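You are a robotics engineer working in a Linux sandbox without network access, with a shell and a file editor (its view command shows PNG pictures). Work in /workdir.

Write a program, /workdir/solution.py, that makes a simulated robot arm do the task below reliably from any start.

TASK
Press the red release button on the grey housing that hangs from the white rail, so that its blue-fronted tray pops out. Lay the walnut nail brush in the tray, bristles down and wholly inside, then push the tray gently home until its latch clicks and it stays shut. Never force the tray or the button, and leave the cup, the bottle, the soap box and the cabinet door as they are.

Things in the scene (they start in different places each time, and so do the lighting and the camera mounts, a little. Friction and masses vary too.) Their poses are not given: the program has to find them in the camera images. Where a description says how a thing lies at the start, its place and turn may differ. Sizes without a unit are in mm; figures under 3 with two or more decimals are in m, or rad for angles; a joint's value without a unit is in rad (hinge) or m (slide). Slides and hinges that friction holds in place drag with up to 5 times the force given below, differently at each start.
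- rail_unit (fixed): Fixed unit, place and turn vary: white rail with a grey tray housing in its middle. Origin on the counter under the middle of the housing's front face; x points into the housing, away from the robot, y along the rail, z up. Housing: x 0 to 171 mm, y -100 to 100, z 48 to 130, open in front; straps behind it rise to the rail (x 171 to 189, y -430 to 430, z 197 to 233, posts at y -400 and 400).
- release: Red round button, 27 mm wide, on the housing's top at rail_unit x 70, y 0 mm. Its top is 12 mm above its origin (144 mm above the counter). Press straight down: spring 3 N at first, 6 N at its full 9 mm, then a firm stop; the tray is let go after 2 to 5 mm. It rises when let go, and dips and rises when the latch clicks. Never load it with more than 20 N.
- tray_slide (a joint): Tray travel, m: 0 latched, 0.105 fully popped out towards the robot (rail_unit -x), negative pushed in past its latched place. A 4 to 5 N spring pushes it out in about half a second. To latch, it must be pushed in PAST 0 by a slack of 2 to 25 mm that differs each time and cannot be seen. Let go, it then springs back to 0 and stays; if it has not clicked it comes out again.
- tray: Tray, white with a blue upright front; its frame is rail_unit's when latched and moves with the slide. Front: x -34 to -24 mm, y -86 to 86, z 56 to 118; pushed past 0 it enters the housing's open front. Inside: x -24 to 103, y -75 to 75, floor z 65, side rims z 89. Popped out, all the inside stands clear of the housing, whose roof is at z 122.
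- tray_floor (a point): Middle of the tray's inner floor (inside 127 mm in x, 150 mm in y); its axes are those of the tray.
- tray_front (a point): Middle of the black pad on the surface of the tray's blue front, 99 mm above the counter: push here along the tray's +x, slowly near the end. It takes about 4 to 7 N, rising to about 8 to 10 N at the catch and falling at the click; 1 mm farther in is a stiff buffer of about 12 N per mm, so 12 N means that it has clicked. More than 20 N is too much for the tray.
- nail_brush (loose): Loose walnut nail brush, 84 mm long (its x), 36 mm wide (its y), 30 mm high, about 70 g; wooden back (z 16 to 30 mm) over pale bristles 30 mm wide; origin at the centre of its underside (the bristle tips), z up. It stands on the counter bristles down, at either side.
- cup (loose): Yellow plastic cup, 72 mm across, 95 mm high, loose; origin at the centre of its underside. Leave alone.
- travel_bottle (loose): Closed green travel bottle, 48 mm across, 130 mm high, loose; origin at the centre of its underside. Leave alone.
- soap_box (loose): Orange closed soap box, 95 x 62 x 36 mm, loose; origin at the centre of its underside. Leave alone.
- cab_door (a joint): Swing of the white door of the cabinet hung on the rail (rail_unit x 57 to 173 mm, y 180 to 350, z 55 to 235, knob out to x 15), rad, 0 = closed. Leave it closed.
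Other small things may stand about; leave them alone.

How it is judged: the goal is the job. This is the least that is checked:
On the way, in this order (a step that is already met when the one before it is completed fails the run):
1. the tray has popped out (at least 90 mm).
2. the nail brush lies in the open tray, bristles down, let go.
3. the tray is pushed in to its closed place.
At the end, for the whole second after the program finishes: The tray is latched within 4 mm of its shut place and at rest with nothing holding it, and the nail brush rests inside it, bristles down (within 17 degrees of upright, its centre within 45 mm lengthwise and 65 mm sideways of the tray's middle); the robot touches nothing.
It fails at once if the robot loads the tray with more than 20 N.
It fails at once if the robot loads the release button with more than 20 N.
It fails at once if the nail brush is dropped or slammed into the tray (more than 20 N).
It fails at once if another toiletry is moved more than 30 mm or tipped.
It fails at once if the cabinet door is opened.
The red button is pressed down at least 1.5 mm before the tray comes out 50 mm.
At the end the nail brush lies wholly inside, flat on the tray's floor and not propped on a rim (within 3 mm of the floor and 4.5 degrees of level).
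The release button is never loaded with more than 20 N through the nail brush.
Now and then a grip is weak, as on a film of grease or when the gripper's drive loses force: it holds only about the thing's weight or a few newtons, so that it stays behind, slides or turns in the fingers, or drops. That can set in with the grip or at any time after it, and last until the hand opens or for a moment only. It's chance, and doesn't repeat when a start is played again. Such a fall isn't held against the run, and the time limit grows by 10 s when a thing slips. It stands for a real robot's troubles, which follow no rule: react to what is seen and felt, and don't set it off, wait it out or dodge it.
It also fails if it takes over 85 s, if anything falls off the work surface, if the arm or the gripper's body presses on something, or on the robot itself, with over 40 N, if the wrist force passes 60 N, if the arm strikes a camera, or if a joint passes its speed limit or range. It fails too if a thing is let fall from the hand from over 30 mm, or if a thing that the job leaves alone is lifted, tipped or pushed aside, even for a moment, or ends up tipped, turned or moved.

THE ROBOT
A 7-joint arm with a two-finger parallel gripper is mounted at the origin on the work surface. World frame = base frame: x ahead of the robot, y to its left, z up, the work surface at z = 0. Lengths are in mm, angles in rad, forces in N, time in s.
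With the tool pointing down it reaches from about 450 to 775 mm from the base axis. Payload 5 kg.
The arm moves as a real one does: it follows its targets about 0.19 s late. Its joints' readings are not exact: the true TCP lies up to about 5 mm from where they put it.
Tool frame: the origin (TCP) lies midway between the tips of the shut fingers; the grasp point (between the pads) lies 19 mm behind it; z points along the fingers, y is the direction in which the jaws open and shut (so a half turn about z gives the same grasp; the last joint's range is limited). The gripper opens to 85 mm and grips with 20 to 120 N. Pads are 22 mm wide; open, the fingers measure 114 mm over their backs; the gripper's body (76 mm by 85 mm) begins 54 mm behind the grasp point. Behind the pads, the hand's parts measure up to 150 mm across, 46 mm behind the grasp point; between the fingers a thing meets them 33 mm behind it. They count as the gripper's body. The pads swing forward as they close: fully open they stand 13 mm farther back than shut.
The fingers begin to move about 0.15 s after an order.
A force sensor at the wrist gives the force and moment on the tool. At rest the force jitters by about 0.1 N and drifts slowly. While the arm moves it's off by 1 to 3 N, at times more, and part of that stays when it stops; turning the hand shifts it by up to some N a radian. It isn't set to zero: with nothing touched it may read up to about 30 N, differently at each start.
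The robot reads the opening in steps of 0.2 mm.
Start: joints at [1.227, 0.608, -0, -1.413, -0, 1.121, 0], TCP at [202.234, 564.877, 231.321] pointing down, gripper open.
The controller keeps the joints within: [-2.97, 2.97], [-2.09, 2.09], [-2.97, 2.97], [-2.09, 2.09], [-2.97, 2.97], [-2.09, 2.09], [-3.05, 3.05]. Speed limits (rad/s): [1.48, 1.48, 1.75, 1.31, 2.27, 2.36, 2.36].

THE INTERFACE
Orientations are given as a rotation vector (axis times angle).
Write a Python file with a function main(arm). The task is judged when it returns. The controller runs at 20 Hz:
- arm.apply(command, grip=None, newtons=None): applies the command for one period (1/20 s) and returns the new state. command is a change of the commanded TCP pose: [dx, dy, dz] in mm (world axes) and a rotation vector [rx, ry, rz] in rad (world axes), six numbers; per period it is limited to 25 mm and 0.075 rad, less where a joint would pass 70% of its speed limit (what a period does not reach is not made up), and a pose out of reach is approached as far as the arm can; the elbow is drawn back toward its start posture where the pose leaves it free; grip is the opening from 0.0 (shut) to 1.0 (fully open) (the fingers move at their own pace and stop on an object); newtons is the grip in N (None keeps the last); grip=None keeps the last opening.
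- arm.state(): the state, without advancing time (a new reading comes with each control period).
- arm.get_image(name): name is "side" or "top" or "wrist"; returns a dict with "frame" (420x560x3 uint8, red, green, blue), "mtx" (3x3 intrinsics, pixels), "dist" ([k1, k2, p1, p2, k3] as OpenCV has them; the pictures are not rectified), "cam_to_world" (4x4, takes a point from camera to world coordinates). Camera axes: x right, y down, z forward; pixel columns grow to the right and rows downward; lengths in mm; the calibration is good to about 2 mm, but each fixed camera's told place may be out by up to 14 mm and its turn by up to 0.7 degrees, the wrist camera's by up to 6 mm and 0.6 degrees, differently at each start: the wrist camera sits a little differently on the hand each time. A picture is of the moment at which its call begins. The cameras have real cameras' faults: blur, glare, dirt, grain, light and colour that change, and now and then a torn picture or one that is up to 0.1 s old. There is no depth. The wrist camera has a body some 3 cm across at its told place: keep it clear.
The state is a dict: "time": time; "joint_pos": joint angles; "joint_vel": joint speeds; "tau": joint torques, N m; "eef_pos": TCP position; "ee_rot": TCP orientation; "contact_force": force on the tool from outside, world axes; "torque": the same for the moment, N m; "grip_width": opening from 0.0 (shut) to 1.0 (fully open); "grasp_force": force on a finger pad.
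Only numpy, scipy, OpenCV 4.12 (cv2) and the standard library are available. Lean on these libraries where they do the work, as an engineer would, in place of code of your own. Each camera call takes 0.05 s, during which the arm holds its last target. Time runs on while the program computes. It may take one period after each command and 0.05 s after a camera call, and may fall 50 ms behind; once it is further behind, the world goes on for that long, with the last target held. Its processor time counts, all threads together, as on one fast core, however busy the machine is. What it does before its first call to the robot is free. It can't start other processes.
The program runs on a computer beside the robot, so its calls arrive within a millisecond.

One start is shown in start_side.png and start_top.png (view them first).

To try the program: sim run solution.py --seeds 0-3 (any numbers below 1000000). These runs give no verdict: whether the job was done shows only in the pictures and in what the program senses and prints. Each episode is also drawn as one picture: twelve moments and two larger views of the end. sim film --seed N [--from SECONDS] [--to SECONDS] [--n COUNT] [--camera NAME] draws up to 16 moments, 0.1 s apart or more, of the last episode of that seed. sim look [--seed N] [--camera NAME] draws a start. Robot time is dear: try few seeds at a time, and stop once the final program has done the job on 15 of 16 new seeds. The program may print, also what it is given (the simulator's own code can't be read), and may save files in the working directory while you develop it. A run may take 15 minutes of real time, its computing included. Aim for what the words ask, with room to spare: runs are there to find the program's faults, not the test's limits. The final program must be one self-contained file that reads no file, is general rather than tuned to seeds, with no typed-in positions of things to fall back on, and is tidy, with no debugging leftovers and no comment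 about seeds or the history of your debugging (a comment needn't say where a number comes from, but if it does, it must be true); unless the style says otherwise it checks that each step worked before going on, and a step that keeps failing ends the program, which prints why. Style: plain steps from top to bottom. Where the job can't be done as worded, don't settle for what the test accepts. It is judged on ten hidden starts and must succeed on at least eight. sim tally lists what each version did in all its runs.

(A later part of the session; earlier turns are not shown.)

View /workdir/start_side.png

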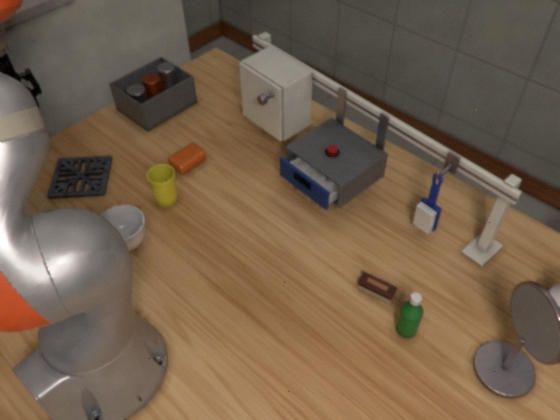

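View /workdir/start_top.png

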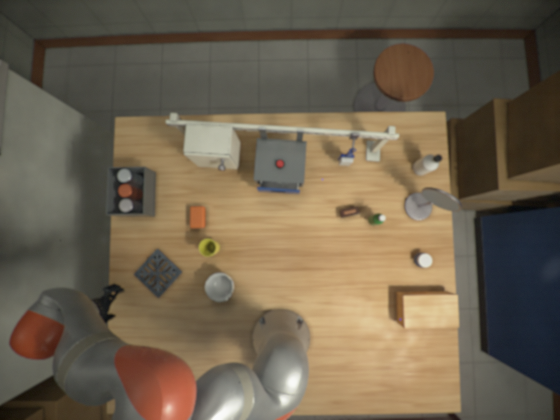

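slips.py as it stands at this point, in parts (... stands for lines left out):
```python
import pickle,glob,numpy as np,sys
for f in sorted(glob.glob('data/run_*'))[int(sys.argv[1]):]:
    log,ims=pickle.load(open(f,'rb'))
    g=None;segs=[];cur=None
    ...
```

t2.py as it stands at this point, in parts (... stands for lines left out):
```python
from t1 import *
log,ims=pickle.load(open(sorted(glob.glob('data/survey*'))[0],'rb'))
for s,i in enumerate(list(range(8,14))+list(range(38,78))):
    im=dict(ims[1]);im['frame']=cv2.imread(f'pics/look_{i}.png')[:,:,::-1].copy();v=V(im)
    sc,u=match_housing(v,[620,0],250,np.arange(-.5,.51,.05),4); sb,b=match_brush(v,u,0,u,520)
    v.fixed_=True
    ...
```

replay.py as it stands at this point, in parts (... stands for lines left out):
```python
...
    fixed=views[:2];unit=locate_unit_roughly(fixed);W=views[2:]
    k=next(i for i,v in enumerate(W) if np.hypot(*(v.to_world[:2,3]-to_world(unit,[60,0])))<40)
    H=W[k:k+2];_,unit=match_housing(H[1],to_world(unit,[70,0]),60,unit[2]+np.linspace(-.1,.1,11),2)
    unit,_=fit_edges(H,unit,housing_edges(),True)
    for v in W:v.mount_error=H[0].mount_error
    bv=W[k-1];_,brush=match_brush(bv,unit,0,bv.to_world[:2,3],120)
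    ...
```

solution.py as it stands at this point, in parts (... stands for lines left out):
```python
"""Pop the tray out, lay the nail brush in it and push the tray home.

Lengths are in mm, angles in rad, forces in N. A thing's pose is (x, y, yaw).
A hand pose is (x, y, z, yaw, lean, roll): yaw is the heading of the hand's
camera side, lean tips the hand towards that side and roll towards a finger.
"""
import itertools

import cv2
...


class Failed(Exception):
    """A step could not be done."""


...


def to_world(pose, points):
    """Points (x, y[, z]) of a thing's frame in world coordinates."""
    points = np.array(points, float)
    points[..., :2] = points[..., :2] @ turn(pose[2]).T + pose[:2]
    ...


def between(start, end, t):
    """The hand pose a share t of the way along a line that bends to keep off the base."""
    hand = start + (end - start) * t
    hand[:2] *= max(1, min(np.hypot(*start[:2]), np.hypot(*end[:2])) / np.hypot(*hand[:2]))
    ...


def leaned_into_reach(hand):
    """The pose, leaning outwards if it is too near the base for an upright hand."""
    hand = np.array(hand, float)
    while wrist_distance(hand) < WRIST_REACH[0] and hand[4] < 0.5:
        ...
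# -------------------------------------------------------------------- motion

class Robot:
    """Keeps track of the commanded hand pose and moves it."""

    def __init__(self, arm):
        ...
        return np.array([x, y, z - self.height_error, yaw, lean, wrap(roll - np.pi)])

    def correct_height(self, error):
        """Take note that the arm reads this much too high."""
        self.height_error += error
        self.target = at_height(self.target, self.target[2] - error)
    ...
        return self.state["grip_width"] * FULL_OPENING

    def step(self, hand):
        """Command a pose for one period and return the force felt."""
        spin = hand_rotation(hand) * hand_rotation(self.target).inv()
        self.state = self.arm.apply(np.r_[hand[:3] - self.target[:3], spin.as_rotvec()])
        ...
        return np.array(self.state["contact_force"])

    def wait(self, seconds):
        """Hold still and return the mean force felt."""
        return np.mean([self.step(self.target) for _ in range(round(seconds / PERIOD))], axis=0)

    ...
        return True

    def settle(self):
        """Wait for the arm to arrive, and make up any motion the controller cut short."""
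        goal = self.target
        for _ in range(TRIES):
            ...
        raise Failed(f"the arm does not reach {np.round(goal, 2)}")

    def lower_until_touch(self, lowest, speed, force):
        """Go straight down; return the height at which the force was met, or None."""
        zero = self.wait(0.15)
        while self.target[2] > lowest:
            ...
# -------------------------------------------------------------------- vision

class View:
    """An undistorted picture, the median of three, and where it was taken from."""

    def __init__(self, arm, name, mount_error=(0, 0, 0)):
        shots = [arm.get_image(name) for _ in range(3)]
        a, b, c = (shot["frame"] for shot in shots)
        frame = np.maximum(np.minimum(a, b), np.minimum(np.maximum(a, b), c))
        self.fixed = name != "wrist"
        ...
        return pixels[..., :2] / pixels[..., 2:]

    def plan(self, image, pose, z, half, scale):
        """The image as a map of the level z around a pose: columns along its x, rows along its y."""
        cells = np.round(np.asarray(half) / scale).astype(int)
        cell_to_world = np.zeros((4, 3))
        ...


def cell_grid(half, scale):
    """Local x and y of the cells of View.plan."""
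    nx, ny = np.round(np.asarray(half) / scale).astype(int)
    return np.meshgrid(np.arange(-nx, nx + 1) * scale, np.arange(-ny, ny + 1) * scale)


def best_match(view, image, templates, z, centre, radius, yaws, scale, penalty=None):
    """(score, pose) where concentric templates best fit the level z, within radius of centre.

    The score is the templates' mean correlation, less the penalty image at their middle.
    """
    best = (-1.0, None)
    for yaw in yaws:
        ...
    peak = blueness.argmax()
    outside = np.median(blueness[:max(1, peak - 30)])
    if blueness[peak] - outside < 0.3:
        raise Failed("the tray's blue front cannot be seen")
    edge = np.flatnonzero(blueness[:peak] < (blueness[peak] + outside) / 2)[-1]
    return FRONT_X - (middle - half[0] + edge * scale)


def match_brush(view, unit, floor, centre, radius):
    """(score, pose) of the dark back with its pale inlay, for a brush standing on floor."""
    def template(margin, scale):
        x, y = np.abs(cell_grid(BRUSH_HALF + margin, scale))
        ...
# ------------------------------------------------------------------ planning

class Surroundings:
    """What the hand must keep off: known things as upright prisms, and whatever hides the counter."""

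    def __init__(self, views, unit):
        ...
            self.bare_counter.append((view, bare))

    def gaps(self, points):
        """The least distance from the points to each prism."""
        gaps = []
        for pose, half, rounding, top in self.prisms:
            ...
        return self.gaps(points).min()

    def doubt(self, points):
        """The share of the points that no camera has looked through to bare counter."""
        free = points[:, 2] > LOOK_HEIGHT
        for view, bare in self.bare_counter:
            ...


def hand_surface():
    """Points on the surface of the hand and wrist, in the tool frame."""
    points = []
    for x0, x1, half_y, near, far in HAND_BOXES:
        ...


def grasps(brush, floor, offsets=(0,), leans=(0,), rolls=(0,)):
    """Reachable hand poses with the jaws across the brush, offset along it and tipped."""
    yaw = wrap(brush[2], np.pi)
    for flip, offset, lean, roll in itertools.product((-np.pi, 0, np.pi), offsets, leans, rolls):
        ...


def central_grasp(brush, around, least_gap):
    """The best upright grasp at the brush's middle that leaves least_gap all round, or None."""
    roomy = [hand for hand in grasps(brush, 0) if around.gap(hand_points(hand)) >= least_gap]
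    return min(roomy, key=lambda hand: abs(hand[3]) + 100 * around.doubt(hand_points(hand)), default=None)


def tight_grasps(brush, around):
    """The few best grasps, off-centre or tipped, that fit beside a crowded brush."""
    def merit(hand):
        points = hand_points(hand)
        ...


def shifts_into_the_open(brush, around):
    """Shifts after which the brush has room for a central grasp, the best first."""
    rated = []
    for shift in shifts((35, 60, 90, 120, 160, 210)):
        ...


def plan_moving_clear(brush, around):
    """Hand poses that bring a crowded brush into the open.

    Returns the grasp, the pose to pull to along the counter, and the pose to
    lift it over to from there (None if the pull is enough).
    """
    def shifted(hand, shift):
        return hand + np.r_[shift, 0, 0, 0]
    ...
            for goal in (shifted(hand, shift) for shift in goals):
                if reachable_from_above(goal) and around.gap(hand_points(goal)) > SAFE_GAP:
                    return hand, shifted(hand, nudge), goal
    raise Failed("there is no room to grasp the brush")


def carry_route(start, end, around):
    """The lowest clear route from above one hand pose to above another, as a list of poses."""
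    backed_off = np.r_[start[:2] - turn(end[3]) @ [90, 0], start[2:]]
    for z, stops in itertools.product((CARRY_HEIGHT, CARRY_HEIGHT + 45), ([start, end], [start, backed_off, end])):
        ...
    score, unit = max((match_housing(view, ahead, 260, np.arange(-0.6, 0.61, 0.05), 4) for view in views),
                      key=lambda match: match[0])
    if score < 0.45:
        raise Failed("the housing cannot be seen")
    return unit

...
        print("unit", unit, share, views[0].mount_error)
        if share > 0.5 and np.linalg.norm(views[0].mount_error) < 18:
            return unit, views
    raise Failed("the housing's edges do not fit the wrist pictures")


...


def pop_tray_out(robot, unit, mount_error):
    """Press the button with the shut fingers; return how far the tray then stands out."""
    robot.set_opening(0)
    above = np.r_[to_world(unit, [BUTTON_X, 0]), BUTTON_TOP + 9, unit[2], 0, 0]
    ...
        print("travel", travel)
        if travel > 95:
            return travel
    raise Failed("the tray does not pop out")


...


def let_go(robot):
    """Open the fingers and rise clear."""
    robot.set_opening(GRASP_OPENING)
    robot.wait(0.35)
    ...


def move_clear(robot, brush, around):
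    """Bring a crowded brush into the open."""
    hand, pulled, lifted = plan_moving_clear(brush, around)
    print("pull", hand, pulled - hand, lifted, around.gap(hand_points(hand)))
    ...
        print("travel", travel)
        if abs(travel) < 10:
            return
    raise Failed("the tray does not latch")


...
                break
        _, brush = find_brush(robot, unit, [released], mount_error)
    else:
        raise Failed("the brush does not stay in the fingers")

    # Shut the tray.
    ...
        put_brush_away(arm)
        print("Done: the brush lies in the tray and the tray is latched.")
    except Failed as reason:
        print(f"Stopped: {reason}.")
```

```bash
cd /workdir; cat > solution.py <<'E'
"""Pop the tray out, lay the nail brush in it and push the tray home.

Lengths are in mm, angles in rad, forces in N. A thing's pose is (x, y, yaw).
A hand pose is (x, y, z, yaw, lean, roll): yaw is the heading of the hand's
camera side, lean tips the hand towards that side and roll towards a finger.
The job itself is put_brush_away, at the end of the file.
"""
import itertools

import cv2
import numpy as np
from scipy import ndimage
from scipy.optimize import least_squares
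from scipy.spatial.transform import Rotation

# The robot.
PERIOD = 0.05
FULL_OPENING = 85.0
PAD_HALF_WIDTH = 11.0
SHOULDER = np.array([0.0, 0.0, 360.0])
WRIST_TO_TCP = 299.0
WRIST_REACH = (424.0, 790.0)    # from the shoulder, with the elbow inside its range
WRIST_TURN = 2.5                # largest yaw of the hand relative to the arm
CAMERA_OFFSET = (84.0, 19.0)    # wrist camera: ahead of and left of the TCP
FINGERTIP_ROW = 235             # the hand shows in the wrist picture from here down

# The hand at GRASP_OPENING, in the tool frame, by distance behind the TCP.
# Fingers, body and camera are boxes (x from, to, half size in y, behind from, to);
# the wrist is cylinders (radius, behind from, to).
HAND_BOXES = [(-11, 11, 37, 4, 20), (-11, 11, 43, 20, 36), (-14, 14, 52, 36, 48),
              (-20, 20, 43, 40, 73), (-14, 14, 62, 48, 70), (-14, 14, 70, 70, 115),
              (-38, 38, 43, 73, 135), (38, 104, 39, 123, 165)]
WRIST_CYLINDERS = [(48, 135, 170), (54, 170, 220), (70, 220, 255), (90, 255, 300)]

# The rail unit, in its own frame.
HOUSING_DEPTH, HOUSING_HALF_WIDTH, HOUSING_TOP = 171.0, 100.0, 130.0
BUTTON_X, BUTTON_RADIUS, BUTTON_TOP = 70.0, 13.5, 144.0
FRONT_X, FRONT_TOP, PUSH_HEIGHT = -34.0, 118.0, 100.0
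TRAY_MIDDLE_X, TRAY_FLOOR = 39.5, 65.0
TRAY_HALF = np.array([63.5, 75.0])
# Boxes that enclose it with the tray out, as (x from, to, y from, to, top).
UNIT_BOXES = [(0, 171, -100, 100, 130),         # housing
              (-129, 0, -80, 80, 89),           # tray
              (-139, -129, -86, 86, 118),       # tray front
              (57, 173, 180, 350, 235),         # cabinet
              (15, 57, 199, 228, 224),          # its knob
              (90, 171, -305, -215, 225),       # hook and what hangs on it
              (135, 225, -430, -370, 12),       # foot of the post beside it
              (160, 200, -430, 430, 260)]       # rail, straps and posts

# The brush.
BRUSH_HALF = np.array([42.0, 18.0])
INLAY_HALF = np.array([25.5, 6.3])
BRUSH_TOP, BRUSH_BACK_MIDDLE = 30.0, 23.0

# How the job is done.
LOOK_HEIGHT = 255.0             # TCP above the cabinet
CARRY_HEIGHT = 160.0            # held brush above the bottle
GRASP_OPENING = 56.0
GRASP_DEPTH = 13.0              # TCP beyond the middle of the brush's back
GRIP_FORCE = 30.0
SAFE_GAP = 14.0                 # between the hand and things left alone
LEAST_GAP = 5.0                 # accepted where there is no more room
GOOD_MATCH = 0.65               # template score that is trusted
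FAIR_MATCH = 0.55               # template score that is worth a closer look
TRIES = 3
GRASP_TRIES = 6


class Failed(Exception):
    """A step could not be done."""


# ------------------------------------------------------------------ geometry

def wrap(angle, period=2 * np.pi):
    return (angle + period / 2) % period - period / 2


def turn(yaw):
    return np.array([[np.cos(yaw), -np.sin(yaw)], [np.sin(yaw), np.cos(yaw)]])


def bearing(point):
    return np.arctan2(point[1], point[0])


def to_world(pose, points):
    """Points (x, y[, z]) of a thing's frame in world coordinates."""
    points = np.array(points, float)
    points[..., :2] = points[..., :2] @ turn(pose[2]).T + pose[:2]
    return points


def to_local(pose, points):
    """The x and y of world points in a thing's frame."""
    return (np.asarray(points)[..., :2] - pose[:2]) @ turn(pose[2])


def rectangle_edges(half, middle, z, spacing):
    """Pairs of close points around a level rectangle; each pair gives a place and a direction."""
    corners = np.array([[1, 1], [-1, 1], [-1, -1], [1, -1], [1, 1]]) * half + middle
    pairs = []
    for a, b in itertools.pairwise(corners):
        length = np.linalg.norm(b - a)
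        for s in np.linspace(0, length - 1, int(length / spacing)):
            pairs.append([[*(a + (b - a) * t / length), z] for t in (s, s + 1)])
    return np.array(pairs)


def brush_outline(brush):
    return to_world(brush, rectangle_edges(BRUSH_HALF, 0, 0, 8)[:, 0])


def hand_rotation(hand):
    return Rotation.from_euler("ZYX", [hand[3], hand[4], hand[5] + np.pi])


def at_height(hand, z):
    return np.r_[hand[:2], z, hand[3:]]


def shifted(hand, shift):
    return np.r_[hand[:3] + shift, hand[3:]]


def wrist_distance(hand):
    wrist = hand[:3] - hand_rotation(hand).apply([0, 0, WRIST_TO_TCP])
    return np.linalg.norm(wrist - SHOULDER)


def reachable(hand):
    return (WRIST_REACH[0] <= wrist_distance(hand) <= WRIST_REACH[1]
            and abs(hand[3] - bearing(hand)) < WRIST_TURN)


def reachable_from_above(hand):
    return reachable(hand) and reachable(at_height(hand, LOOK_HEIGHT))


def leaned_into_reach(hand):
    """The pose, leaning outwards if it is too near the base for an upright hand."""
    hand = np.array(hand, float)
    while wrist_distance(hand) < WRIST_REACH[0] and hand[4] < 0.5:
        hand[4] += 0.005
    return hand


def between(start, end, t):
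    """The hand pose a share t of the way along a line that bends to keep off the base."""
    hand = start + (end - start) * t
    hand[:2] *= max(1, min(np.hypot(*start[:2]), np.hypot(*end[:2])) / np.hypot(*hand[:2]))
    return hand


# -------------------------------------------------------------------- motion

class Robot:
    """Keeps track of the commanded hand pose and moves it."""

    def __init__(self, arm):
        self.arm = arm
        self.state = arm.state()
        self.height_error = 0.0
        self.target = self.measured()

    def measured(self):
        yaw, lean, roll = Rotation.from_rotvec(self.state["ee_rot"]).as_euler("ZYX")
        x, y, z = self.state["eef_pos"]
        return np.array([x, y, z - self.height_error, yaw, lean, wrap(roll - np.pi)])

    def correct_height(self, error):
        """Take note that the arm reads this much too high."""
        self.height_error += error
        self.target = at_height(self.target, self.target[2] - error)

    def force(self):
        return np.array(self.state["contact_force"])

    def holds_brush(self):
        return abs(self.state["grip_width"] * FULL_OPENING - 2 * BRUSH_HALF[1]) < 7

    def set_opening(self, opening):
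        self.state = self.arm.apply(np.zeros(6), grip=opening / FULL_OPENING, newtons=GRIP_FORCE)

    def step(self, hand):
        """Command a pose for one period and return the force felt."""
        spin = hand_rotation(hand) * hand_rotation(self.target).inv()
        self.state = self.arm.apply(np.r_[hand[:3] - self.target[:3], spin.as_rotvec()])
        self.target = np.array(hand, float)
        return self.force()

    def wait(self, seconds):
        """Hold still and return the mean force felt."""
        return np.mean([self.step(self.target) for _ in range(round(seconds / PERIOD))], axis=0)

    def move(self, hand, speed=380.0, ramp=0.3, stop_if=lambda: False):
        """Glide to a pose, taking ramp seconds to get going; False if stop_if ended the move."""
        start, change = self.target, hand - self.target
        swing = bearing(hand) - bearing(start)
        seconds = max(np.linalg.norm(change[:3]) / speed,
                      np.linalg.norm(change[3:]) / 1.3,
                      abs(swing) / 0.72,                                        # base joint
                      abs(wrist_distance(hand) - wrist_distance(start)) / 240,  # elbow
                      np.linalg.norm(change[4:]) / 0.6,                         # wrist
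                      abs(change[3] - swing) / 1.2)                             # last joint
        pace = np.convolve(np.ones(int(seconds / PERIOD) + 1), np.ones(round(ramp / PERIOD)))
        for t in np.cumsum(pace) / pace.sum():
            self.step(between(start, hand, t))
            if stop_if():
                return False
        return True

    def settle(self):
        """Wait for the arm to arrive, and make up any motion the controller cut short."""
        def error():
            difference = self.measured() - goal
            return np.r_[difference[:3], wrap(difference[3:])]

        goal = self.target
        for _ in range(TRIES):
            self.wait(0.35)
            if np.linalg.norm(error()[:3]) < 2 and np.abs(error()[3:]).max() < 0.015:
                return
            self.wait(0.3)
            self.target = goal + error()
            self.move(goal)
        raise Failed(f"the arm does not reach {np.round(goal[:3])}")

    def lower_until_touch(self, lowest, speed, force):
        """Go straight down; return the height at which the force was met, or None."""
        zero = self.wait(0.15)
        while self.target[2] > lowest:
            felt = self.step(at_height(self.target, self.target[2] - speed * PERIOD)) - zero
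            if felt[2] > force:
                # The arm lags, so a short jerk back stops it sooner.
                height = self.measured()[2]
                self.step(at_height(self.target, height + 1))
                self.step(at_height(self.target, height + 0.2))
                return height
        return None


# -------------------------------------------------------------------- vision

class View:
    """An undistorted picture, the median of three, and where it was taken from.

    light, red and blue are logarithmic: brightness, red over green, blue over green.
    mount_error is how far the camera sits from its told place, in its own axes.
    """

    def __init__(self, arm, name, mount_error=(0, 0, 0)):
        shots = [arm.get_image(name) for _ in range(3)]
        self.fixed = name != "wrist"
        self.mtx = np.array(shots[-1]["mtx"], float)
        self.to_world = np.array(shots[-1]["cam_to_world"], float)
        self.mount_error = np.array(mount_error, float)
        frame = np.median([shot["frame"] for shot in shots], axis=0).astype(np.float32)
        frame = cv2.undistort(frame, self.mtx, np.array(shots[-1]["dist"], float))
        self.rgb = cv2.GaussianBlur(frame, (0, 0), 0.7)
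        red, green, blue = cv2.split(np.log(self.rgb + 12))
        self.light, self.red, self.blue = (red + green) / 2, red - green, blue - green

    def projection(self):
        matrix = np.linalg.inv(self.to_world)[:3]
        matrix[:, 3] -= self.mount_error
        return self.mtx @ matrix

    def project(self, points):
        matrix = self.projection()
        pixels = points @ matrix[:, :3].T + matrix[:, 3]
        return pixels[..., :2] / pixels[..., 2:]

    def homography(self, pose, z):
        """Takes (x, y) in a thing's frame, on the level z, to pixels."""
        level = np.zeros((4, 3))
        level[:2, :2] = turn(pose[2])
        level[:, 2] = [pose[0], pose[1], z, 1]
        return self.projection() @ level

    def places(self, pose, z):
        """Each pixel's x and y in a thing's frame, if it shows the level z."""
        pixels = np.dstack(np.indices(self.light.shape, np.float32)[::-1])
        return cv2.split(cv2.perspectiveTransform(pixels, np.linalg.inv(self.homography(pose, z))))

    def plan(self, image, pose, z, half, scale):
        """The image as a map of the level z around a pose: columns along its x, rows along its y."""
        nx, ny = np.round(np.asarray(half) / scale).astype(int)
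        cells = np.array([[scale, 0, -nx * scale], [0, scale, -ny * scale], [0, 0, 1]])
        return cv2.warpPerspective(image, self.homography(pose, z) @ cells, (2 * nx + 1, 2 * ny + 1),
                                   flags=cv2.INTER_LINEAR | cv2.WARP_INVERSE_MAP,
                                   borderMode=cv2.BORDER_REPLICATE)

    def clear_of_hand(self):
        return self.fixed | (np.indices(self.light.shape)[0] < FINGERTIP_ROW)

    def against_counter(self, unit):
        """The red, blue and light images less their usual values on the counter before the rail."""
        x, y = self.places(unit, 0)
        counter = (x > -250) & (x < 100) & (abs(y) < 500) & self.clear_of_hand()
        return [image - np.median(image[counter]) for image in (self.red, self.blue, self.light)]


def cell_grid(half, scale):
    """Local x and y of the cells of View.plan."""
    nx, ny = np.round(np.asarray(half) / scale).astype(int)
    return np.meshgrid(np.arange(-nx, nx + 1) * scale, np.arange(-ny, ny + 1) * scale)


def best_match(view, image, templates, z, centre, radius, yaws, scale, penalty=None):
    """(score, pose) where concentric templates best fit the level z, within radius of centre.

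    The score is the templates' mean correlation, less the penalty image at their middle.
    """
    matches = []
    for yaw in yaws:
        pose = np.r_[centre[:2], yaw]
        scores = 0 if penalty is None else -view.plan(penalty, pose, z, (radius, radius), scale)
        for template in templates:
            half = (np.array(template.shape[::-1]) // 2 + round(radius / scale)) * scale
            plan = view.plan(image, pose, z, half, scale)
            plan[::2, ::2] += 0.1    # keeps blank areas from correlating with anything
            scores += cv2.matchTemplate(plan, template, cv2.TM_CCOEFF_NORMED) / len(templates)
        _, score, _, cell = cv2.minMaxLoc(scores)
        offset = (np.array(cell) - np.array(scores.shape[::-1]) // 2) * scale
        matches.append((score, np.r_[to_world(pose, offset), yaw]))
    return max(matches, key=lambda match: match[0])


def over_housing(x, y):
    return (x > 0) & (x < HOUSING_DEPTH) & (abs(y) < HOUSING_HALF_WIDTH)


def match_housing(view, centre, radius, yaws, scale):
    """(score, pose of the unit) from the grey housing, red button and blue front on the warm counter."""
    x, y = cell_grid((125, 115), scale)
    x = x + BUTTON_X
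    warmth = np.ones(x.shape, np.float32)
    warmth[over_housing(x, y) | ((x > FRONT_X) & (x <= 0) & (abs(y) < 78))] = 0
    warmth[(x > FRONT_X) & (x <= FRONT_X + 12) & (abs(y) < 86)] = -1
    warmth[np.hypot(x - BUTTON_X, y) < BUTTON_RADIUS] = 2
    score, button = best_match(view, view.red - view.blue, [warmth], HOUSING_TOP, centre, radius, yaws, scale)
    return score, np.r_[to_world(button, [-BUTTON_X, 0]), button[2]]


def fit_housing(views, unit):
    """Fit the unit's pose and the views' common mount error to the edges of the roof and the button.

    Sets the views' mount error; returns the pose and the share of edge points that fit.
    """
    def pixels(params):
        for view in views:
            view.mount_error = params[3:]
        return np.array([view.project(to_world(params, edges)) for view in views])

    def misfit(params):
        across = ((pixels(params)[:, :, 0] - found) * normals).sum(axis=-1)
        return np.r_[across.ravel(), params[3:] / 10]

    roof = rectangle_edges([HOUSING_DEPTH / 2, HOUSING_HALF_WIDTH], [HOUSING_DEPTH / 2, 0], HOUSING_TOP, 10)
    angles = np.linspace(0, 2 * np.pi, 24, endpoint=False)[:, None] + [0, 0.01]
    button = np.stack([BUTTON_X + BUTTON_RADIUS * np.cos(angles), BUTTON_RADIUS * np.sin(angles),
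                       np.full(angles.shape, BUTTON_TOP)], axis=-1)
    edges = np.concatenate([roof, button])

    params = np.r_[unit, 0, 0, 0]
    for reach in (10, 5, 2.5):    # pixels searched to either side of each edge
        pairs = pixels(params)
        normals = (pairs[:, :, 1] - pairs[:, :, 0]) @ turn(np.pi / 2)
        normals /= np.linalg.norm(normals, axis=-1, keepdims=True)
        offsets = np.arange(-reach, reach + 0.1, 0.25)
        lines = (pairs[:, :, :1] + normals[:, :, None] * offsets[:, None]).astype(np.float32)
        profiles = np.array([cv2.remap(view.rgb, line, None, cv2.INTER_LINEAR, borderMode=cv2.BORDER_REPLICATE)
                             for view, line in zip(views, lines)])
        slope = np.linalg.norm(ndimage.gaussian_filter1d(profiles, 2, axis=2, order=1), axis=-1)
        found = pairs[:, :, 0] + normals * offsets[slope.argmax(axis=-1)][..., None]
        params = least_squares(misfit, params, loss="cauchy", f_scale=reach / 5, x_scale="jac").x
    return params[:3], np.mean(np.abs(misfit(params)) < 1)


def tray_travel(view, unit):
    """How far the tray stands out, from where the counter's colour gives way to its blue front."""
    half, scale, middle = (70, 78), 0.5, -90
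    strip = view.plan(view.blue - view.red, np.r_[to_world(unit, [middle, 0]), unit[2]], FRONT_TOP, half, scale)
    slope = ndimage.gaussian_filter1d(np.median(strip, axis=0), 3, order=1) / scale
    if slope.max() < 0.04:
        raise Failed("the tray's blue front cannot be seen")
    return FRONT_X - (middle - half[0] + slope.argmax() * scale)


def match_brush(view, unit, floor, centre, radius):
    """(score, pose) of the dark back with its pale inlay, for a brush standing on floor."""
    def template(margin, scale):
        x, y = np.abs(cell_grid(BRUSH_HALF + margin, scale))
        back, inlay = (np.clip((hx - x) / scale + 0.5, 0, 1) * np.clip((hy - y) / scale + 0.5, 0, 1)
                       for hx, hy in (BRUSH_HALF, INLAY_HALF))
        shade = (1 - back + 0.8 * inlay).astype(np.float32)
        return cv2.GaussianBlur(shade, (0, 0), (5 if view.fixed else 1.5) / scale)

    if view.fixed:
        # Too far away to show the inlay well: look for something dark and reddish.
        image, margins = view.light - 4 * np.minimum(view.against_counter(unit)[0], 0.1), (15,)
    else:
        # Shadows spoil the outline, so the inlay counts for more.
        image, margins = view.light, (6, -3, -6)

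    z = floor + BRUSH_TOP
    distance = np.hypot(*view.places(np.zeros(3), z))
    impossible = ((distance < 330) | (distance > 790) | (view.places(unit, z)[0] > 110)
                  | over_housing(*view.places(unit, HOUSING_TOP)) | ~view.clear_of_hand())
    penalty = impossible + np.clip(0.3 - cv2.blur(view.red - view.blue, (5, 5)), 0, 0.3)    # wood is warm
    _, pose = best_match(view, image, [template(m, 3) for m in margins], z, centre, radius,
                         np.arange(0, np.pi, np.pi / 18), 3, penalty)
    return best_match(view, image, [template(m, 1) for m in margins], z, pose, 6,
                      pose[2] + np.linspace(-0.12, 0.12, 13), 1, penalty)


def colour_mask(view, unit, colour):
    """How strongly each pixel differs from the counter towards green, yellow or orange, 0 to 1."""
    red, blue, light = view.against_counter(unit)
    if colour == "green":
        strength = np.minimum(-red - 0.2, 0.4 - blue)
    elif colour == "yellow":
        strength = np.minimum(-blue - 0.15, -blue - 1.5 * red - 0.1) - 3 * np.maximum(-red - 0.4, 0)
    else:
        strength = 2 * np.minimum(red - 0.1, light + 0.6)
    return np.pad(np.clip(strength[1:-1, 1:-1] / 0.4, 0, 1), 1)


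def find_toiletry(views, unit, colour, slices):
    """The pose at which a stack of discs (z, radius) best fills a colour in all the views together."""
    half, scale = (360, 620), 3
    total = 0
    for view in views:
        mask = colour_mask(view, unit, colour)
        filled = 0
        for z, radius in slices:
            disc = (np.hypot(*cell_grid((radius, radius), scale)) <= radius).astype(np.float32)
            filled += cv2.filter2D(view.plan(mask, unit, z, half, scale), -1, disc / disc.sum())
        # A fixed camera's calibration only tells the neighbourhood.
        total += ndimage.maximum_filter(filled, 15) if view.fixed else filled
    cell = np.unravel_index(total.argmax(), total.shape)
    return np.r_[to_world(unit, [grid[cell] for grid in cell_grid(half, scale)]), 0]


# ------------------------------------------------------------------ planning

class Surroundings:
    """What the hand must keep off: known things as upright prisms, and whatever hides the counter."""

    def __init__(self, unit, fixed_views, housing_views, brush_view):
        views = [*fixed_views, *housing_views, brush_view]
        bottle = find_toiletry(views, unit, "green", [(5, 24), (45, 24), (85, 24)])
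        cup = find_toiletry(views, unit, "yellow", [(5, 28), (50, 32), (95, 36)])
        soap = find_toiletry(views, unit, "orange", [(36, 40)])
        x, y = np.abs(cell_grid((54, 38), 2))
        lid = ((x < 47.5) & (y < 31)).astype(np.float32)
        score, box = best_match(brush_view, brush_view.red, [lid], 36, soap, 16, np.arange(0, np.pi, np.pi / 24), 2)

        # A prism is (pose, half size, rounding, top); the round things are padded a little.
        self.prisms = [(bottle, (0, 0), 26, 130), (cup, (0, 0), 40, 95),
                       (box, (44, 28), 4, 36) if score > GOOD_MATCH else (soap, (0, 0), 58, 36)]
        for x0, x1, y0, y1, top in UNIT_BOXES:
            middle = to_world(unit, [(x0 + x1) / 2, (y0 + y1) / 2])
            self.prisms.append((np.r_[middle, unit[2]], ((x1 - x0) / 2, (y1 - y0) / 2), 0, top))

        self.bare_counter = []
        for view in [*fixed_views, brush_view]:
            red, blue, _ = view.against_counter(unit)
            self.bare_counter.append((view, ndimage.binary_erosion((red > -0.15) & (blue < 0.28), iterations=2)))

    def gaps(self, points):
        """The least distance from the points to each prism."""
        gaps = []
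        for pose, half, rounding, top in self.prisms:
            beyond = np.maximum(np.abs(to_local(pose, points)) - half, 0)
            aside = np.maximum(np.hypot(*beyond.T) - rounding, 0)
            gaps.append(np.hypot(aside, np.maximum(points[:, 2] - top, 0)).min())
        return np.array(gaps)

    def gap(self, points):
        return self.gaps(points).min()

    def doubt(self, points):
        """The share of the points that no camera has looked through to bare counter."""
        free = points[:, 2] > LOOK_HEIGHT
        for view, bare in self.bare_counter:
            free |= ndimage.map_coordinates(bare, view.project(points).T[::-1], order=0)
        return 1 - free.mean()


def hand_surface():
    """Points on the surface of the hand and wrist, in the tool frame."""
    points = []
    for x0, x1, half_y, near, far in HAND_BOXES:
        axes = [np.linspace(a, b, int((b - a) / 14) + 2) for a, b in ((x0, x1), (-half_y, half_y), (-far, -near))]
        box = np.stack(np.meshgrid(*axes), axis=-1).reshape(-1, 3)
        points.append(box[((box == box.min(axis=0)) | (box == box.max(axis=0))).any(axis=1)])
    for radius, near, far in WRIST_CYLINDERS:
        angle, behind = np.meshgrid(np.linspace(0, 2 * np.pi, 28), np.linspace(near, far, 4))
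        points.append(np.stack([radius * np.cos(angle), radius * np.sin(angle), -behind], axis=-1).reshape(-1, 3))
    return np.concatenate(points)


HAND_SURFACE = hand_surface()


def hand_points(hand):
    return hand_rotation(hand).apply(HAND_SURFACE) + hand[:3]


def grasps(brush, offsets=(0,), leans=(0,), rolls=(0,)):
    """Reachable hand poses with the jaws across the brush, offset along it and tipped."""
    for flip, offset, lean, roll in itertools.product((-np.pi, 0, np.pi), offsets, leans, rolls):
        hand = np.r_[to_world(brush, [offset, 0, BRUSH_BACK_MIDDLE]), wrap(brush[2], np.pi) + flip, lean, roll]
        hand = shifted(hand, hand_rotation(hand).apply([0, 0, GRASP_DEPTH]))
        if reachable_from_above(hand):
            hand[2] += max(0, 4 - hand_points(hand)[:, 2].min())    # fingertips off the counter
            yield hand


def central_grasp(brush, around, least_gap):
    """The best upright grasp at the brush's middle that leaves least_gap all round, or None."""
    roomy = [hand for hand in grasps(brush) if around.gap(hand_points(hand)) >= least_gap]
    return min(roomy, key=lambda hand: abs(hand[3]) + 100 * around.doubt(hand_points(hand)), default=None)


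def tight_grasps(brush, around):
    """The few best grasps, off-centre or tipped, that fit beside a crowded brush."""
    def merit(hand):
        points = hand_points(hand)
        awkward = abs(hand[3:]) @ [1, 5, 14] + 0.03 * np.hypot(*to_local(brush, hand))
        return min(around.gap(points), SAFE_GAP + 8) - awkward - 100 * around.doubt(points)

    options = grasps(brush, offsets=(-30, -15, 0, 15, 30), rolls=np.linspace(-0.3, 0.3, 5),
                     leans=(-0.7, -0.5, -0.3, -0.15, 0, 0.15, 0.3, 0.5, 0.7))
    fitting = [hand for hand in options if around.gap(hand_points(hand)) >= LEAST_GAP]
    return sorted(fitting, key=merit, reverse=True)[:4]


def shifts(distances):
    return [np.r_[turn(heading) @ [distance, 0], 0]
            for distance in distances for heading in np.arange(0, 2 * np.pi, np.pi / 8)]


def shifts_into_the_open(brush, around):
    """Shifts after which the brush has room for a central grasp, the best first."""
    rated = []
    for shift in shifts((35, 60, 90, 120, 160, 210)):
        hand = central_grasp(brush + shift, around, SAFE_GAP + 10)
        if hand is not None:
            doubt = around.doubt(hand_points(hand)) + around.doubt(brush_outline(brush + shift))
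            near_base = max(0, 480 - np.hypot(*hand[:2]))
            rated.append((np.linalg.norm(shift) + 2000 * doubt + 2 * near_base, shift))
    return [shift for _, shift in sorted(rated, key=lambda pair: pair[0])[:25]]


def plan_moving_clear(brush, around):
    """Hand poses that bring a crowded brush into the open.

    Returns the grasp, the pose to pull to along the counter, and the pose to
    lift it over to from there (None if the pull is enough).
    """
    def can_pull(hand, shift, room):
        for points in (body, hand_points(hand)):
            least = np.minimum(around.gaps(points), room) - 0.5
            if not all((around.gaps(points + shift * t) > least).all() for t in np.linspace(0.1, 1, 10)):
                return False
        return reachable_from_above(shifted(hand, shift))

    body = brush_outline(brush)
    hands, goals = tight_grasps(brush, around), shifts_into_the_open(brush, around)
    for hand, shift in itertools.product(hands, goals):
        if can_pull(hand, shift, SAFE_GAP):
            return hand, shifted(hand, shift), None
    # Boxed in: draw it out from under any overhang, then lift it over.
    for hand, nudge in itertools.product(hands, [np.zeros(3), *shifts((8, 20))]):
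        if around.gap(body + nudge) >= LEAST_GAP and can_pull(hand, nudge, LEAST_GAP):
            for goal in (shifted(hand, shift) for shift in goals):
                if reachable_from_above(goal) and around.gap(hand_points(goal)) > SAFE_GAP:
                    return hand, shifted(hand, nudge), goal
    raise Failed("there is no room to grasp the brush")


def carry_route(start, end, around):
    """The lowest clear route from above one hand pose to above another, as a list of poses."""
    backed_off = shifted(start, [-90, 0, 0])
    for z, stops in itertools.product((CARRY_HEIGHT, CARRY_HEIGHT + 45), ([start, end], [start, backed_off, end])):
        route = [at_height(hand, z) for hand in stops]
        way = [between(a, b, t) for a, b in itertools.pairwise(route) for t in np.linspace(0, 1, 16)]
        if all(map(reachable, route)) and all(around.gap(hand_points(hand)) > SAFE_GAP for hand in way):
            return route
    return [at_height(start, LOOK_HEIGHT), at_height(end, LOOK_HEIGHT)]


# --------------------------------------------------------------------- steps

def locate_unit_roughly(views):
    """The rail unit's pose from the fixed camera that shows it best, searched for across the arm's reach."""
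    ahead = np.array([np.mean(WRIST_REACH), 0])
    score, unit = max((match_housing(view, ahead, 260, np.arange(-0.6, 0.61, 0.05), 4) for view in views),
                      key=lambda match: match[0])
    if score < FAIR_MATCH:
        raise Failed("the housing cannot be seen")
    return unit


def guess_brush(view, unit):
    """The likeliest place for the brush on each side of the housing, the better first."""
    matches = [match_brush(view, unit, 0, to_world(unit, [-80, y]), 240) for y in (-330, 330)]
    return [pose for _, pose in sorted(matches, key=lambda match: -match[0])]


def look_from_above(robot, xy, yaw, mount_error):
    """Put the wrist camera above a point and take a picture."""
    tcp = xy[:2] - turn(yaw) @ CAMERA_OFFSET
    robot.move(leaned_into_reach([*tcp, LOOK_HEIGHT, yaw, 0, 0]))
    robot.settle()
    return View(robot.arm, "wrist", mount_error)


def look_at_tray(robot, unit, mount_error):
    return look_from_above(robot, to_world(unit, [-20, 0]), unit[2], mount_error)


def find_brush(robot, unit, guesses, mount_error):
    """Look at the guesses, then along the rail; return a picture from above the brush, and its pose."""
    sweep = [to_world(unit, [-70, y]) for y in (-390, -190, 190, 390)]
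    sweep.sort(key=lambda spot: np.linalg.norm(spot - guesses[-1][:2]))
    for spot in [*guesses, *sweep]:
        for _ in range(2):
            view = look_from_above(robot, spot, bearing(spot), mount_error)
            score, brush = match_brush(view, unit, 0, spot, 210)
            off_centre = np.linalg.norm(brush[:2] - spot[:2])
            if score >= GOOD_MATCH and off_centre < 120:
                return view, brush
            if score < FAIR_MATCH:
                break
            # Look again from above it or, if that was just tried, from nearer the base.
            spot = brush[:2] if off_centre > 50 else to_world(brush * [1, 1, 0], [-60, 0])
    raise Failed("no brush can be seen standing on its bristles; it is hidden or has tumbled over")


def measure_unit(robot, unit):
    """The unit's exact pose, and two views of it with the hand turned that tell the camera's mount error."""
    for _ in range(TRIES):
        views = []
        for yaw in (np.copysign(1.1, robot.target[3]), 0):
            views.append(look_from_above(robot, to_world(unit, [60, 0]), unit[2] + yaw, np.zeros(3)))
            _, unit = match_housing(views[-1], to_world(unit, [BUTTON_X, 0]), 60,
                                    unit[2] + np.linspace(-0.1, 0.1, 11), 2)
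        unit, share = fit_housing(views, unit)
        if share > 0.55 and np.linalg.norm(views[0].mount_error) < 18:
            return unit, views
    raise Failed("the housing's edges do not fit the wrist pictures")


def pop_tray_out(robot, unit, mount_error):
    """Press the button with the shut fingers; return how far the tray then stands out."""
    button = np.r_[to_world(unit, [BUTTON_X, 0, BUTTON_TOP]), unit[2], 0, 0]
    robot.set_opening(0)
    for _ in range(TRIES):
        robot.move(at_height(button, BUTTON_TOP + 50))
        robot.move(at_height(button, BUTTON_TOP + 9), speed=150)
        robot.settle()
        zero = robot.wait(0.1)
        touch = robot.lower_until_touch(BUTTON_TOP - 12, speed=10, force=2)
        if touch is not None:
            robot.correct_height(touch - BUTTON_TOP)
            robot.move(at_height(button, BUTTON_TOP - 6.5), speed=12, ramp=0.1,
                       stop_if=lambda: robot.force()[2] - zero[2] > 9)
            robot.wait(0.2)
        robot.move(at_height(button, BUTTON_TOP + 15))
        travel = tray_travel(look_at_tray(robot, unit, mount_error), unit)
        if travel > 95:
            return travel
    raise Failed("the tray does not pop out")


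def grip(robot, hand):
    """Come down on a grasp from above and close; True if the brush is firmly between the pads."""
    robot.set_opening(GRASP_OPENING)
    robot.move(at_height(hand, LOOK_HEIGHT))
    robot.settle()
    robot.move(at_height(hand, hand[2] + 30), speed=300)
    robot.settle()
    zero = robot.wait(0.1)
    if not robot.move(hand, speed=45, ramp=0.1, stop_if=lambda: np.linalg.norm(robot.force() - zero) > 7):
        robot.step(at_height(hand, robot.measured()[2] + 3))
        print("The fingers met something on the way down.")
        return False
    robot.wait(0.2)
    robot.set_opening(0)
    robot.wait(0.5)
    if not robot.holds_brush() or robot.state["grasp_force"] < GRIP_FORCE / 2:
        print("The grip is empty or weak.")
        return False
    return True


def let_go(robot):
    """Open the fingers and rise clear."""
    robot.set_opening(GRASP_OPENING)
    robot.wait(0.35)
    robot.move(at_height(robot.target, LOOK_HEIGHT))


def carry(robot, goal, around):
    """Lift the gripped brush over to a hand pose and set it down; stop where it is lost, if it is."""
    def lost():
        return not robot.holds_brush()

    route = carry_route(robot.target, goal, around)
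    if (robot.move(route[0], speed=200, ramp=0.4, stop_if=lost)
            and all(robot.move(hand, speed=300, ramp=0.5, stop_if=lost) for hand in route[1:])):
        robot.settle()
        robot.move(at_height(goal, goal[2] + 38), speed=150, stop_if=lost)
        robot.wait(0.2)
    if lost():
        print("The brush has slipped out of the fingers.")
        return
    # A brush that has turned in the fingers lands early but gives way.
    # One that has slid down lands squarely, and that contact is stiff, so creep.
    robot.lower_until_touch(goal[2] + 14, speed=15, force=3)
    robot.lower_until_touch(goal[2] - 4, speed=2.5, force=2)


def move_clear(robot, brush, around):
    """Bring a crowded brush into the open."""
    hand, pulled, lifted = plan_moving_clear(brush, around)
    if grip(robot, hand):
        robot.move(at_height(hand, hand[2] + 3))
        robot.move(at_height(pulled, pulled[2] + 3), speed=120, stop_if=lambda: not robot.holds_brush())
        robot.wait(0.2)
        if lifted is not None:
            carry(robot, lifted, around)


def room_in_tray(view, unit, tray):
    """The distance from the brush to the tray's nearest rim, or None if it does not stand upright there."""
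    score, brush = match_brush(view, unit, TRAY_FLOOR, tray, 66)
    if score < FAIR_MATCH:
        return None
    return (TRAY_HALF - np.abs(to_local(tray, brush_outline(brush)))).min()


def lay_brush_in_tray(robot, unit, travel, brush, around, mount_error):
    """Fetch the brush until it is seen lying in the tray; return its distance from the nearest rim."""
    tray = np.r_[to_world(unit, [TRAY_MIDDLE_X - travel, 0]), unit[2]]
    seated = np.r_[tray[:2], TRAY_FLOOR + BRUSH_BACK_MIDDLE - GRASP_DEPTH, tray[2], 0, 0]
    for _ in range(GRASP_TRIES):
        hand = central_grasp(brush, around, SAFE_GAP)
        if hand is None:
            print("The brush is crowded: moving it into the open first.")
            move_clear(robot, brush, around)
        elif grip(robot, hand):
            carry(robot, seated, around)
        let_go(robot)
        released = robot.measured()
        if np.hypot(*to_local(tray, released)) < 130:
            room = room_in_tray(look_at_tray(robot, unit, mount_error), unit, tray)
            if room is not None and room > -1:
                return room
        _, brush = find_brush(robot, unit, [released], mount_error)
    raise Failed("the brush does not stay in the fingers")


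def push_tray_home(robot, unit, travel, mount_error):
    """Push the tray in with the shut fingers, up to the buffer behind the latch; return where it rests."""
    def at_front(out, give=(0, 0)):
        tcp = to_world(unit, [FRONT_X - out - PAD_HALF_WIDTH, give[0], PUSH_HEIGHT + give[1]])
        return leaned_into_reach([*tcp, unit[2], 0, 0])

    to_unit = Rotation.from_euler("z", -unit[2])
    robot.set_opening(0)
    for attempt in range(TRIES):
        out = travel + 18
        robot.move(at_height(at_front(out), CARRY_HEIGHT + 20))
        robot.settle()
        robot.move(at_front(out), speed=200)
        robot.settle()
        zero = robot.wait(0.2)
        give, loads = np.zeros(2), []
        while out > -33:
            out -= np.clip(3 * (out - 2), 4, 50) * PERIOD    # slowing to 4 mm/s
            felt = to_unit.apply(robot.step(at_front(out, give)) - zero)
            # Yield sideways and vertically, so that friction adds little load.
            give = np.clip(give + 0.005 * felt[1:], -3, 3)
            # The catch raises the load a little, the buffer steeply.
            loads.append(-felt[0])
            if loads[-1] > 14 or (out < 2 and loads[-1] - min(loads[-8:]) > 5 + attempt):
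                break
        robot.step(at_front(out + 2, give))
        robot.move(at_front(max(out, 0) + 15), speed=40)
        travel = tray_travel(look_at_tray(robot, unit, mount_error), unit)
        if abs(travel) < 10:    # an unlatched tray comes all the way out again
            return travel
        print("The tray has come out again.")
    raise Failed("the tray does not latch")


def put_brush_away(arm):
    robot = Robot(arm)

    # 1. Find things: the brush before the open tray can hide it, then the housing.
    fixed_views = [View(arm, "top"), View(arm, "side")]
    unit = locate_unit_roughly(fixed_views)
    guesses = guess_brush(fixed_views[0], unit)
    robot.move(at_height(robot.target, LOOK_HEIGHT))
    brush_view, brush = find_brush(robot, unit, guesses, np.zeros(3))
    unit, housing_views = measure_unit(robot, unit)

    # 2. With the camera's mount now known, measure the brush and what stands around it.
    mount_error = brush_view.mount_error = housing_views[0].mount_error
    _, brush = match_brush(brush_view, unit, 0, brush, 21)
    around = Surroundings(unit, fixed_views, housing_views, brush_view)

    # 3. Press the button.
    travel = pop_tray_out(robot, unit, mount_error)
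    print(f"The tray stands {travel:.0f} mm out.")

    # 4. Lay the brush in the tray.
    room = lay_brush_in_tray(robot, unit, travel, brush, around, mount_error)
    print(f"The brush lies in the tray, {room:.0f} mm from the nearest rim.")

    # 5. Push the tray home.
    travel = push_tray_home(robot, unit, travel, mount_error)
    print(f"The tray is latched, {abs(travel):.0f} mm from its shut place.")


def main(arm):
    try:
        put_brush_away(arm)
    except Failed as reason:
        print(f"Stopped: {reason}.")
E
sed -i 's/unit,_=fit_edges(H,unit,housing_edges(),True)/unit,q=fit_housing(H,unit);H[0].q=q/' replay.py
cat > t7.py <<'E'
from replay import *
for f in sorted(glob.glob('data/run_*')):
    fixed,H,bv,W,unit,brush=load(f)
    t=time.process_time();g=guess_brush(fixed[0],unit);A=Surroundings(unit,fixed,H,bv);t=time.process_time()-t
    tv=[v for v in W if np.hypot(*(v.to_world[:2,3]-to_world(unit,[-20,0])))<36 and v.to_world[2,3]>370 and abs(np.arctan2(-v.to_world[1,1],-v.to_world[0,1])-unit[2])<.03]
    sl=[]
    for v in tv:
        strip = v.plan(v.blue - v.red, np.r_[to_world(unit, [-90, 0]), unit[2]], FRONT_TOP, (70,78), .5)
        s = ndimage.gaussian_filter1d(np.median(strip, axis=0), 3, order=1) / .5;k=s.argmax();m=s.max();s[max(0,k-12):k+12]=0
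        sl.append(f'{tray_travel(v,unit):.1f}({m:.2f}/{s.max():.2f})')
    print(f[-10:-4],unit,H[0].mount_error,round(H[0].q,2),round(np.hypot(*(g[0]-brush)[:2])),round(match_brush(bv,unit,0,brush,210)[0],2),*sl,round(t,2))
    if f[-10:-4] in('486.48','465.07'):
        for v in W[4:]:
            if v.to_world[2,3]>370: print('    ',v.to_world[:2,3],*match_brush(v,unit,0,v.to_world[:2,3],210))
for f in sorted(glob.glob('data/survey*'))[:1]:
    log,ims=pickle.load(open(f,'rb'))
    for s,i in enumerate(list(range(8,14))+list(range(38,78))):
        im=dict(ims[1]);im['frame']=cv2.imread(f'pics/look_{i}.png')[:,:,::-1].copy();v=V(im)
        u=locate_unit_roughly([v]);print(s,to_local(u,guess_brush(v,u)[0]).round(),end='; ')
E
python3 t7.py 2>&1 | grep -v Warn
```

```text
501.19 [529.04  55.37   0.14] [ 5.11 -3.01  0.46] 0.93 8 0.78 103.5(0.26/0.06) 103.5(0.27/0.06) -1.0(0.39/0.04) 0.34
784.44 [526.54  61.04  -0.12] [-1.38 -4.37 -0.3 ] 0.84 6 0.79 103.5(0.14/0.04) 103.0(0.25/0.07) -1.0(0.31/0.06) 0.34
884.38 [552.3   40.8   -0.03] [-1.17 -2.42  5.28] 0.86 4 0.82 103.5(0.15/0.07) 103.5(0.15/0.06) -0.5(0.28/0.05) 0.33
887.06 [571.22  44.64  -0.12] [ 0.47  1.52 -3.2 ] 0.88 13 0.78 103.5(0.25/0.08) 103.5(0.24/0.09) 0.0(0.32/0.05) 0.31
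891.64 [489.87  -1.93   0.03] [ 1.74 -0.91  2.43] 0.9 21 0.73 106.5(0.28/0.05) 106.5(0.30/0.06) 2.0(0.44/0.03) 0.32
898.38 [614.82 -31.76  -0.06] [-1.31  4.53 -0.77] 0.89 7 0.92 103.0(0.32/0.09) 103.5(0.34/0.08) -1.0(0.42/0.05) 0.34
105.61 [558.81  71.46   0.05] [ 2.5  -3.92  0.48] 0.86 15 0.77 106.5(0.31/0.09) 0.34
108.09 [572.55 -55.69   0.11] [-0.16  4.3   3.83] 0.9 11 0.72 103.5(0.23/0.05) 0.34
126.48 [627.32  -2.41   0.09] [ 1.91 -2.16  1.61] 0.91 8 0.88 103.5(0.20/0.05) 103.5(0.24/0.06) -1.0(0.34/0.05) 0.34
135.05 [567.1   81.71  -0.13] [ 6.75 -1.76  3.13] 0.86 9 0.86 106.5(0.16/0.04) 106.0(0.18/0.04) 2.0(0.26/0.02) 0.35
271.19 [558.78  71.45   0.05] [ 2.5  -3.89  0.51] 0.85 15 0.77 106.0(0.29/0.06) 0.33
299.92 [572.58 -55.63   0.11] [-0.18  4.23  3.78] 0.91 11 0.72 103.0(0.23/0.05) 103.0(0.23/0.05) -0.5(0.28/0.03) 0.33
375.01 [577.4   -7.99   0.04] [ 0.78 -3.4   1.48] 0.88 7 0.9 103.5(0.26/0.10) 103.0(0.26/0.10) -1.0(0.35/0.04) 0.32
375.79 [529.42  15.36  -0.13] [ 0.79 -3.9   0.55] 0.88 23 0.73 105.0(0.11/0.05) 105.0(0.11/0.06) -1.0(0.32/0.05) 0.32
389.76 [490.13 -42.27  -0.05] [ 0.94  3.04 -3.74] 0.83 22 0.78 105.0(0.10/0.02) 103.5(0.29/0.07) 2.0(0.35/0.09) 0.33
390.53 [558.7   71.41   0.05] [ 2.47 -3.81  0.5 ] 0.84 15 0.78 106.0(0.30/0.07) 105.5(0.30/0.05) 2.0(0.38/0.03) 0.33
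410.61 [583.82  70.44  -0.1 ] [ 1.5  -3.04  2.58] 0.85 20 0.84 103.0(0.27/0.07) 102.5(0.28/0.07) -0.5(0.36/0.03) 0.35
414.27 [591.28 -11.38   0.12] [-2.5  -3.43 -0.22] 0.83 30 0.92 104.5(0.18/0.06) 104.0(0.19/0.06) -0.5(0.26/0.02) 0.35
465.07 [583.64  70.72  -0.11] [ 1.42 -2.89  2.18] 0.88 20 0.85 103.5(0.27/0.06) 103.0(0.30/0.06) 0.34
     [564.06  72.64] 0.45142608880996704 [527.5  276.39   2.75]
     [506.68 144.19] 0.4633854031562805 [527.88 281.2    2.73]
     [ 459.42 -247.67] 0.4638446569442749 [ 319.42 -462.67    1.57]
     [494.51  79.63] 0.43601852655410767 [527.09 277.48   2.73]
     [529.72 407.66] 0.4743717312812805 [498.92 399.91   2.99]
     [279.68 496.74] 0.555384635925293 [299.35 555.87   0.81]
486.48 [529.4   15.36  -0.13] [ 0.8  -3.92  0.51] 0.87 23 0.73 105.0(0.11/0.05) 105.0(0.11/0.06) 0.34
     [491.64 359.74] 0.7199980020523071 [491.43 358.76   1.36]
     [492.25 359.34] 0.7226030826568604 [492.02 358.37   1.34]
     [509.39  17.97] 0.37910234928131104 [430.61 139.85   0.7 ]
     [469.31  76.3 ] 0.5906840562820435 [435.7  145.9    0.62]
     [728.64  -3.89] 0.3440488278865814 [639.51 187.05   2.73]
     [ 395.58 -299.74] 0.4249696731567383 [ 381.52 -512.76    1.55]
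0 [-65. 348.]; 1 [-143.  352.]; 2 [   5. -437.]; 3 [-91. 424.]; 4 [  28. -347.]; 5 [   1. -258.]; 6 [-118. -310.]; 7 [-138.  338.]; 8 [-120.  411.]; 9 [-101. -265.]; 10 [-74. 442.]; 11 [-85. 319.]; 12 [-127. -206.]; 13 [ -68. -290.]; 14 [-148.  475.]; 15 [-126.  107.]; 16 [ -63. -434.]; 17 [-148.  366.]; 18 [-38. 415.]; 19 [-121.  268.]; 20 [-46. 512.]; 21 [-69. 227.]; 22 [-123.  507.]; 23 [-140.  479.]; 24 [-187. -181.]; 25 [-215.  356.]; 26 [ -73. -362.]; 27 [-30. 298.]; 28 [ -48. -127.]; 29 [-159.  411.]; 30 [  -4. -289.]; 31 [-190.  373.]; 32 [-142.  254.]; 33 [-155.  372.]; 34 [-14. 176.]; 35 [ -90. -407.]; 36 [-205. -239.]; 37 [-138. -250.]; 38 [-67. 355.]; 39 [-205.  304.]; 40 [-145. -241.]; 41 [-135. -322.]; 42 [  68. -237.]; 43 [ 35. 345.]; 44 [-11. 555.]; 45 [-84. 249.];
```

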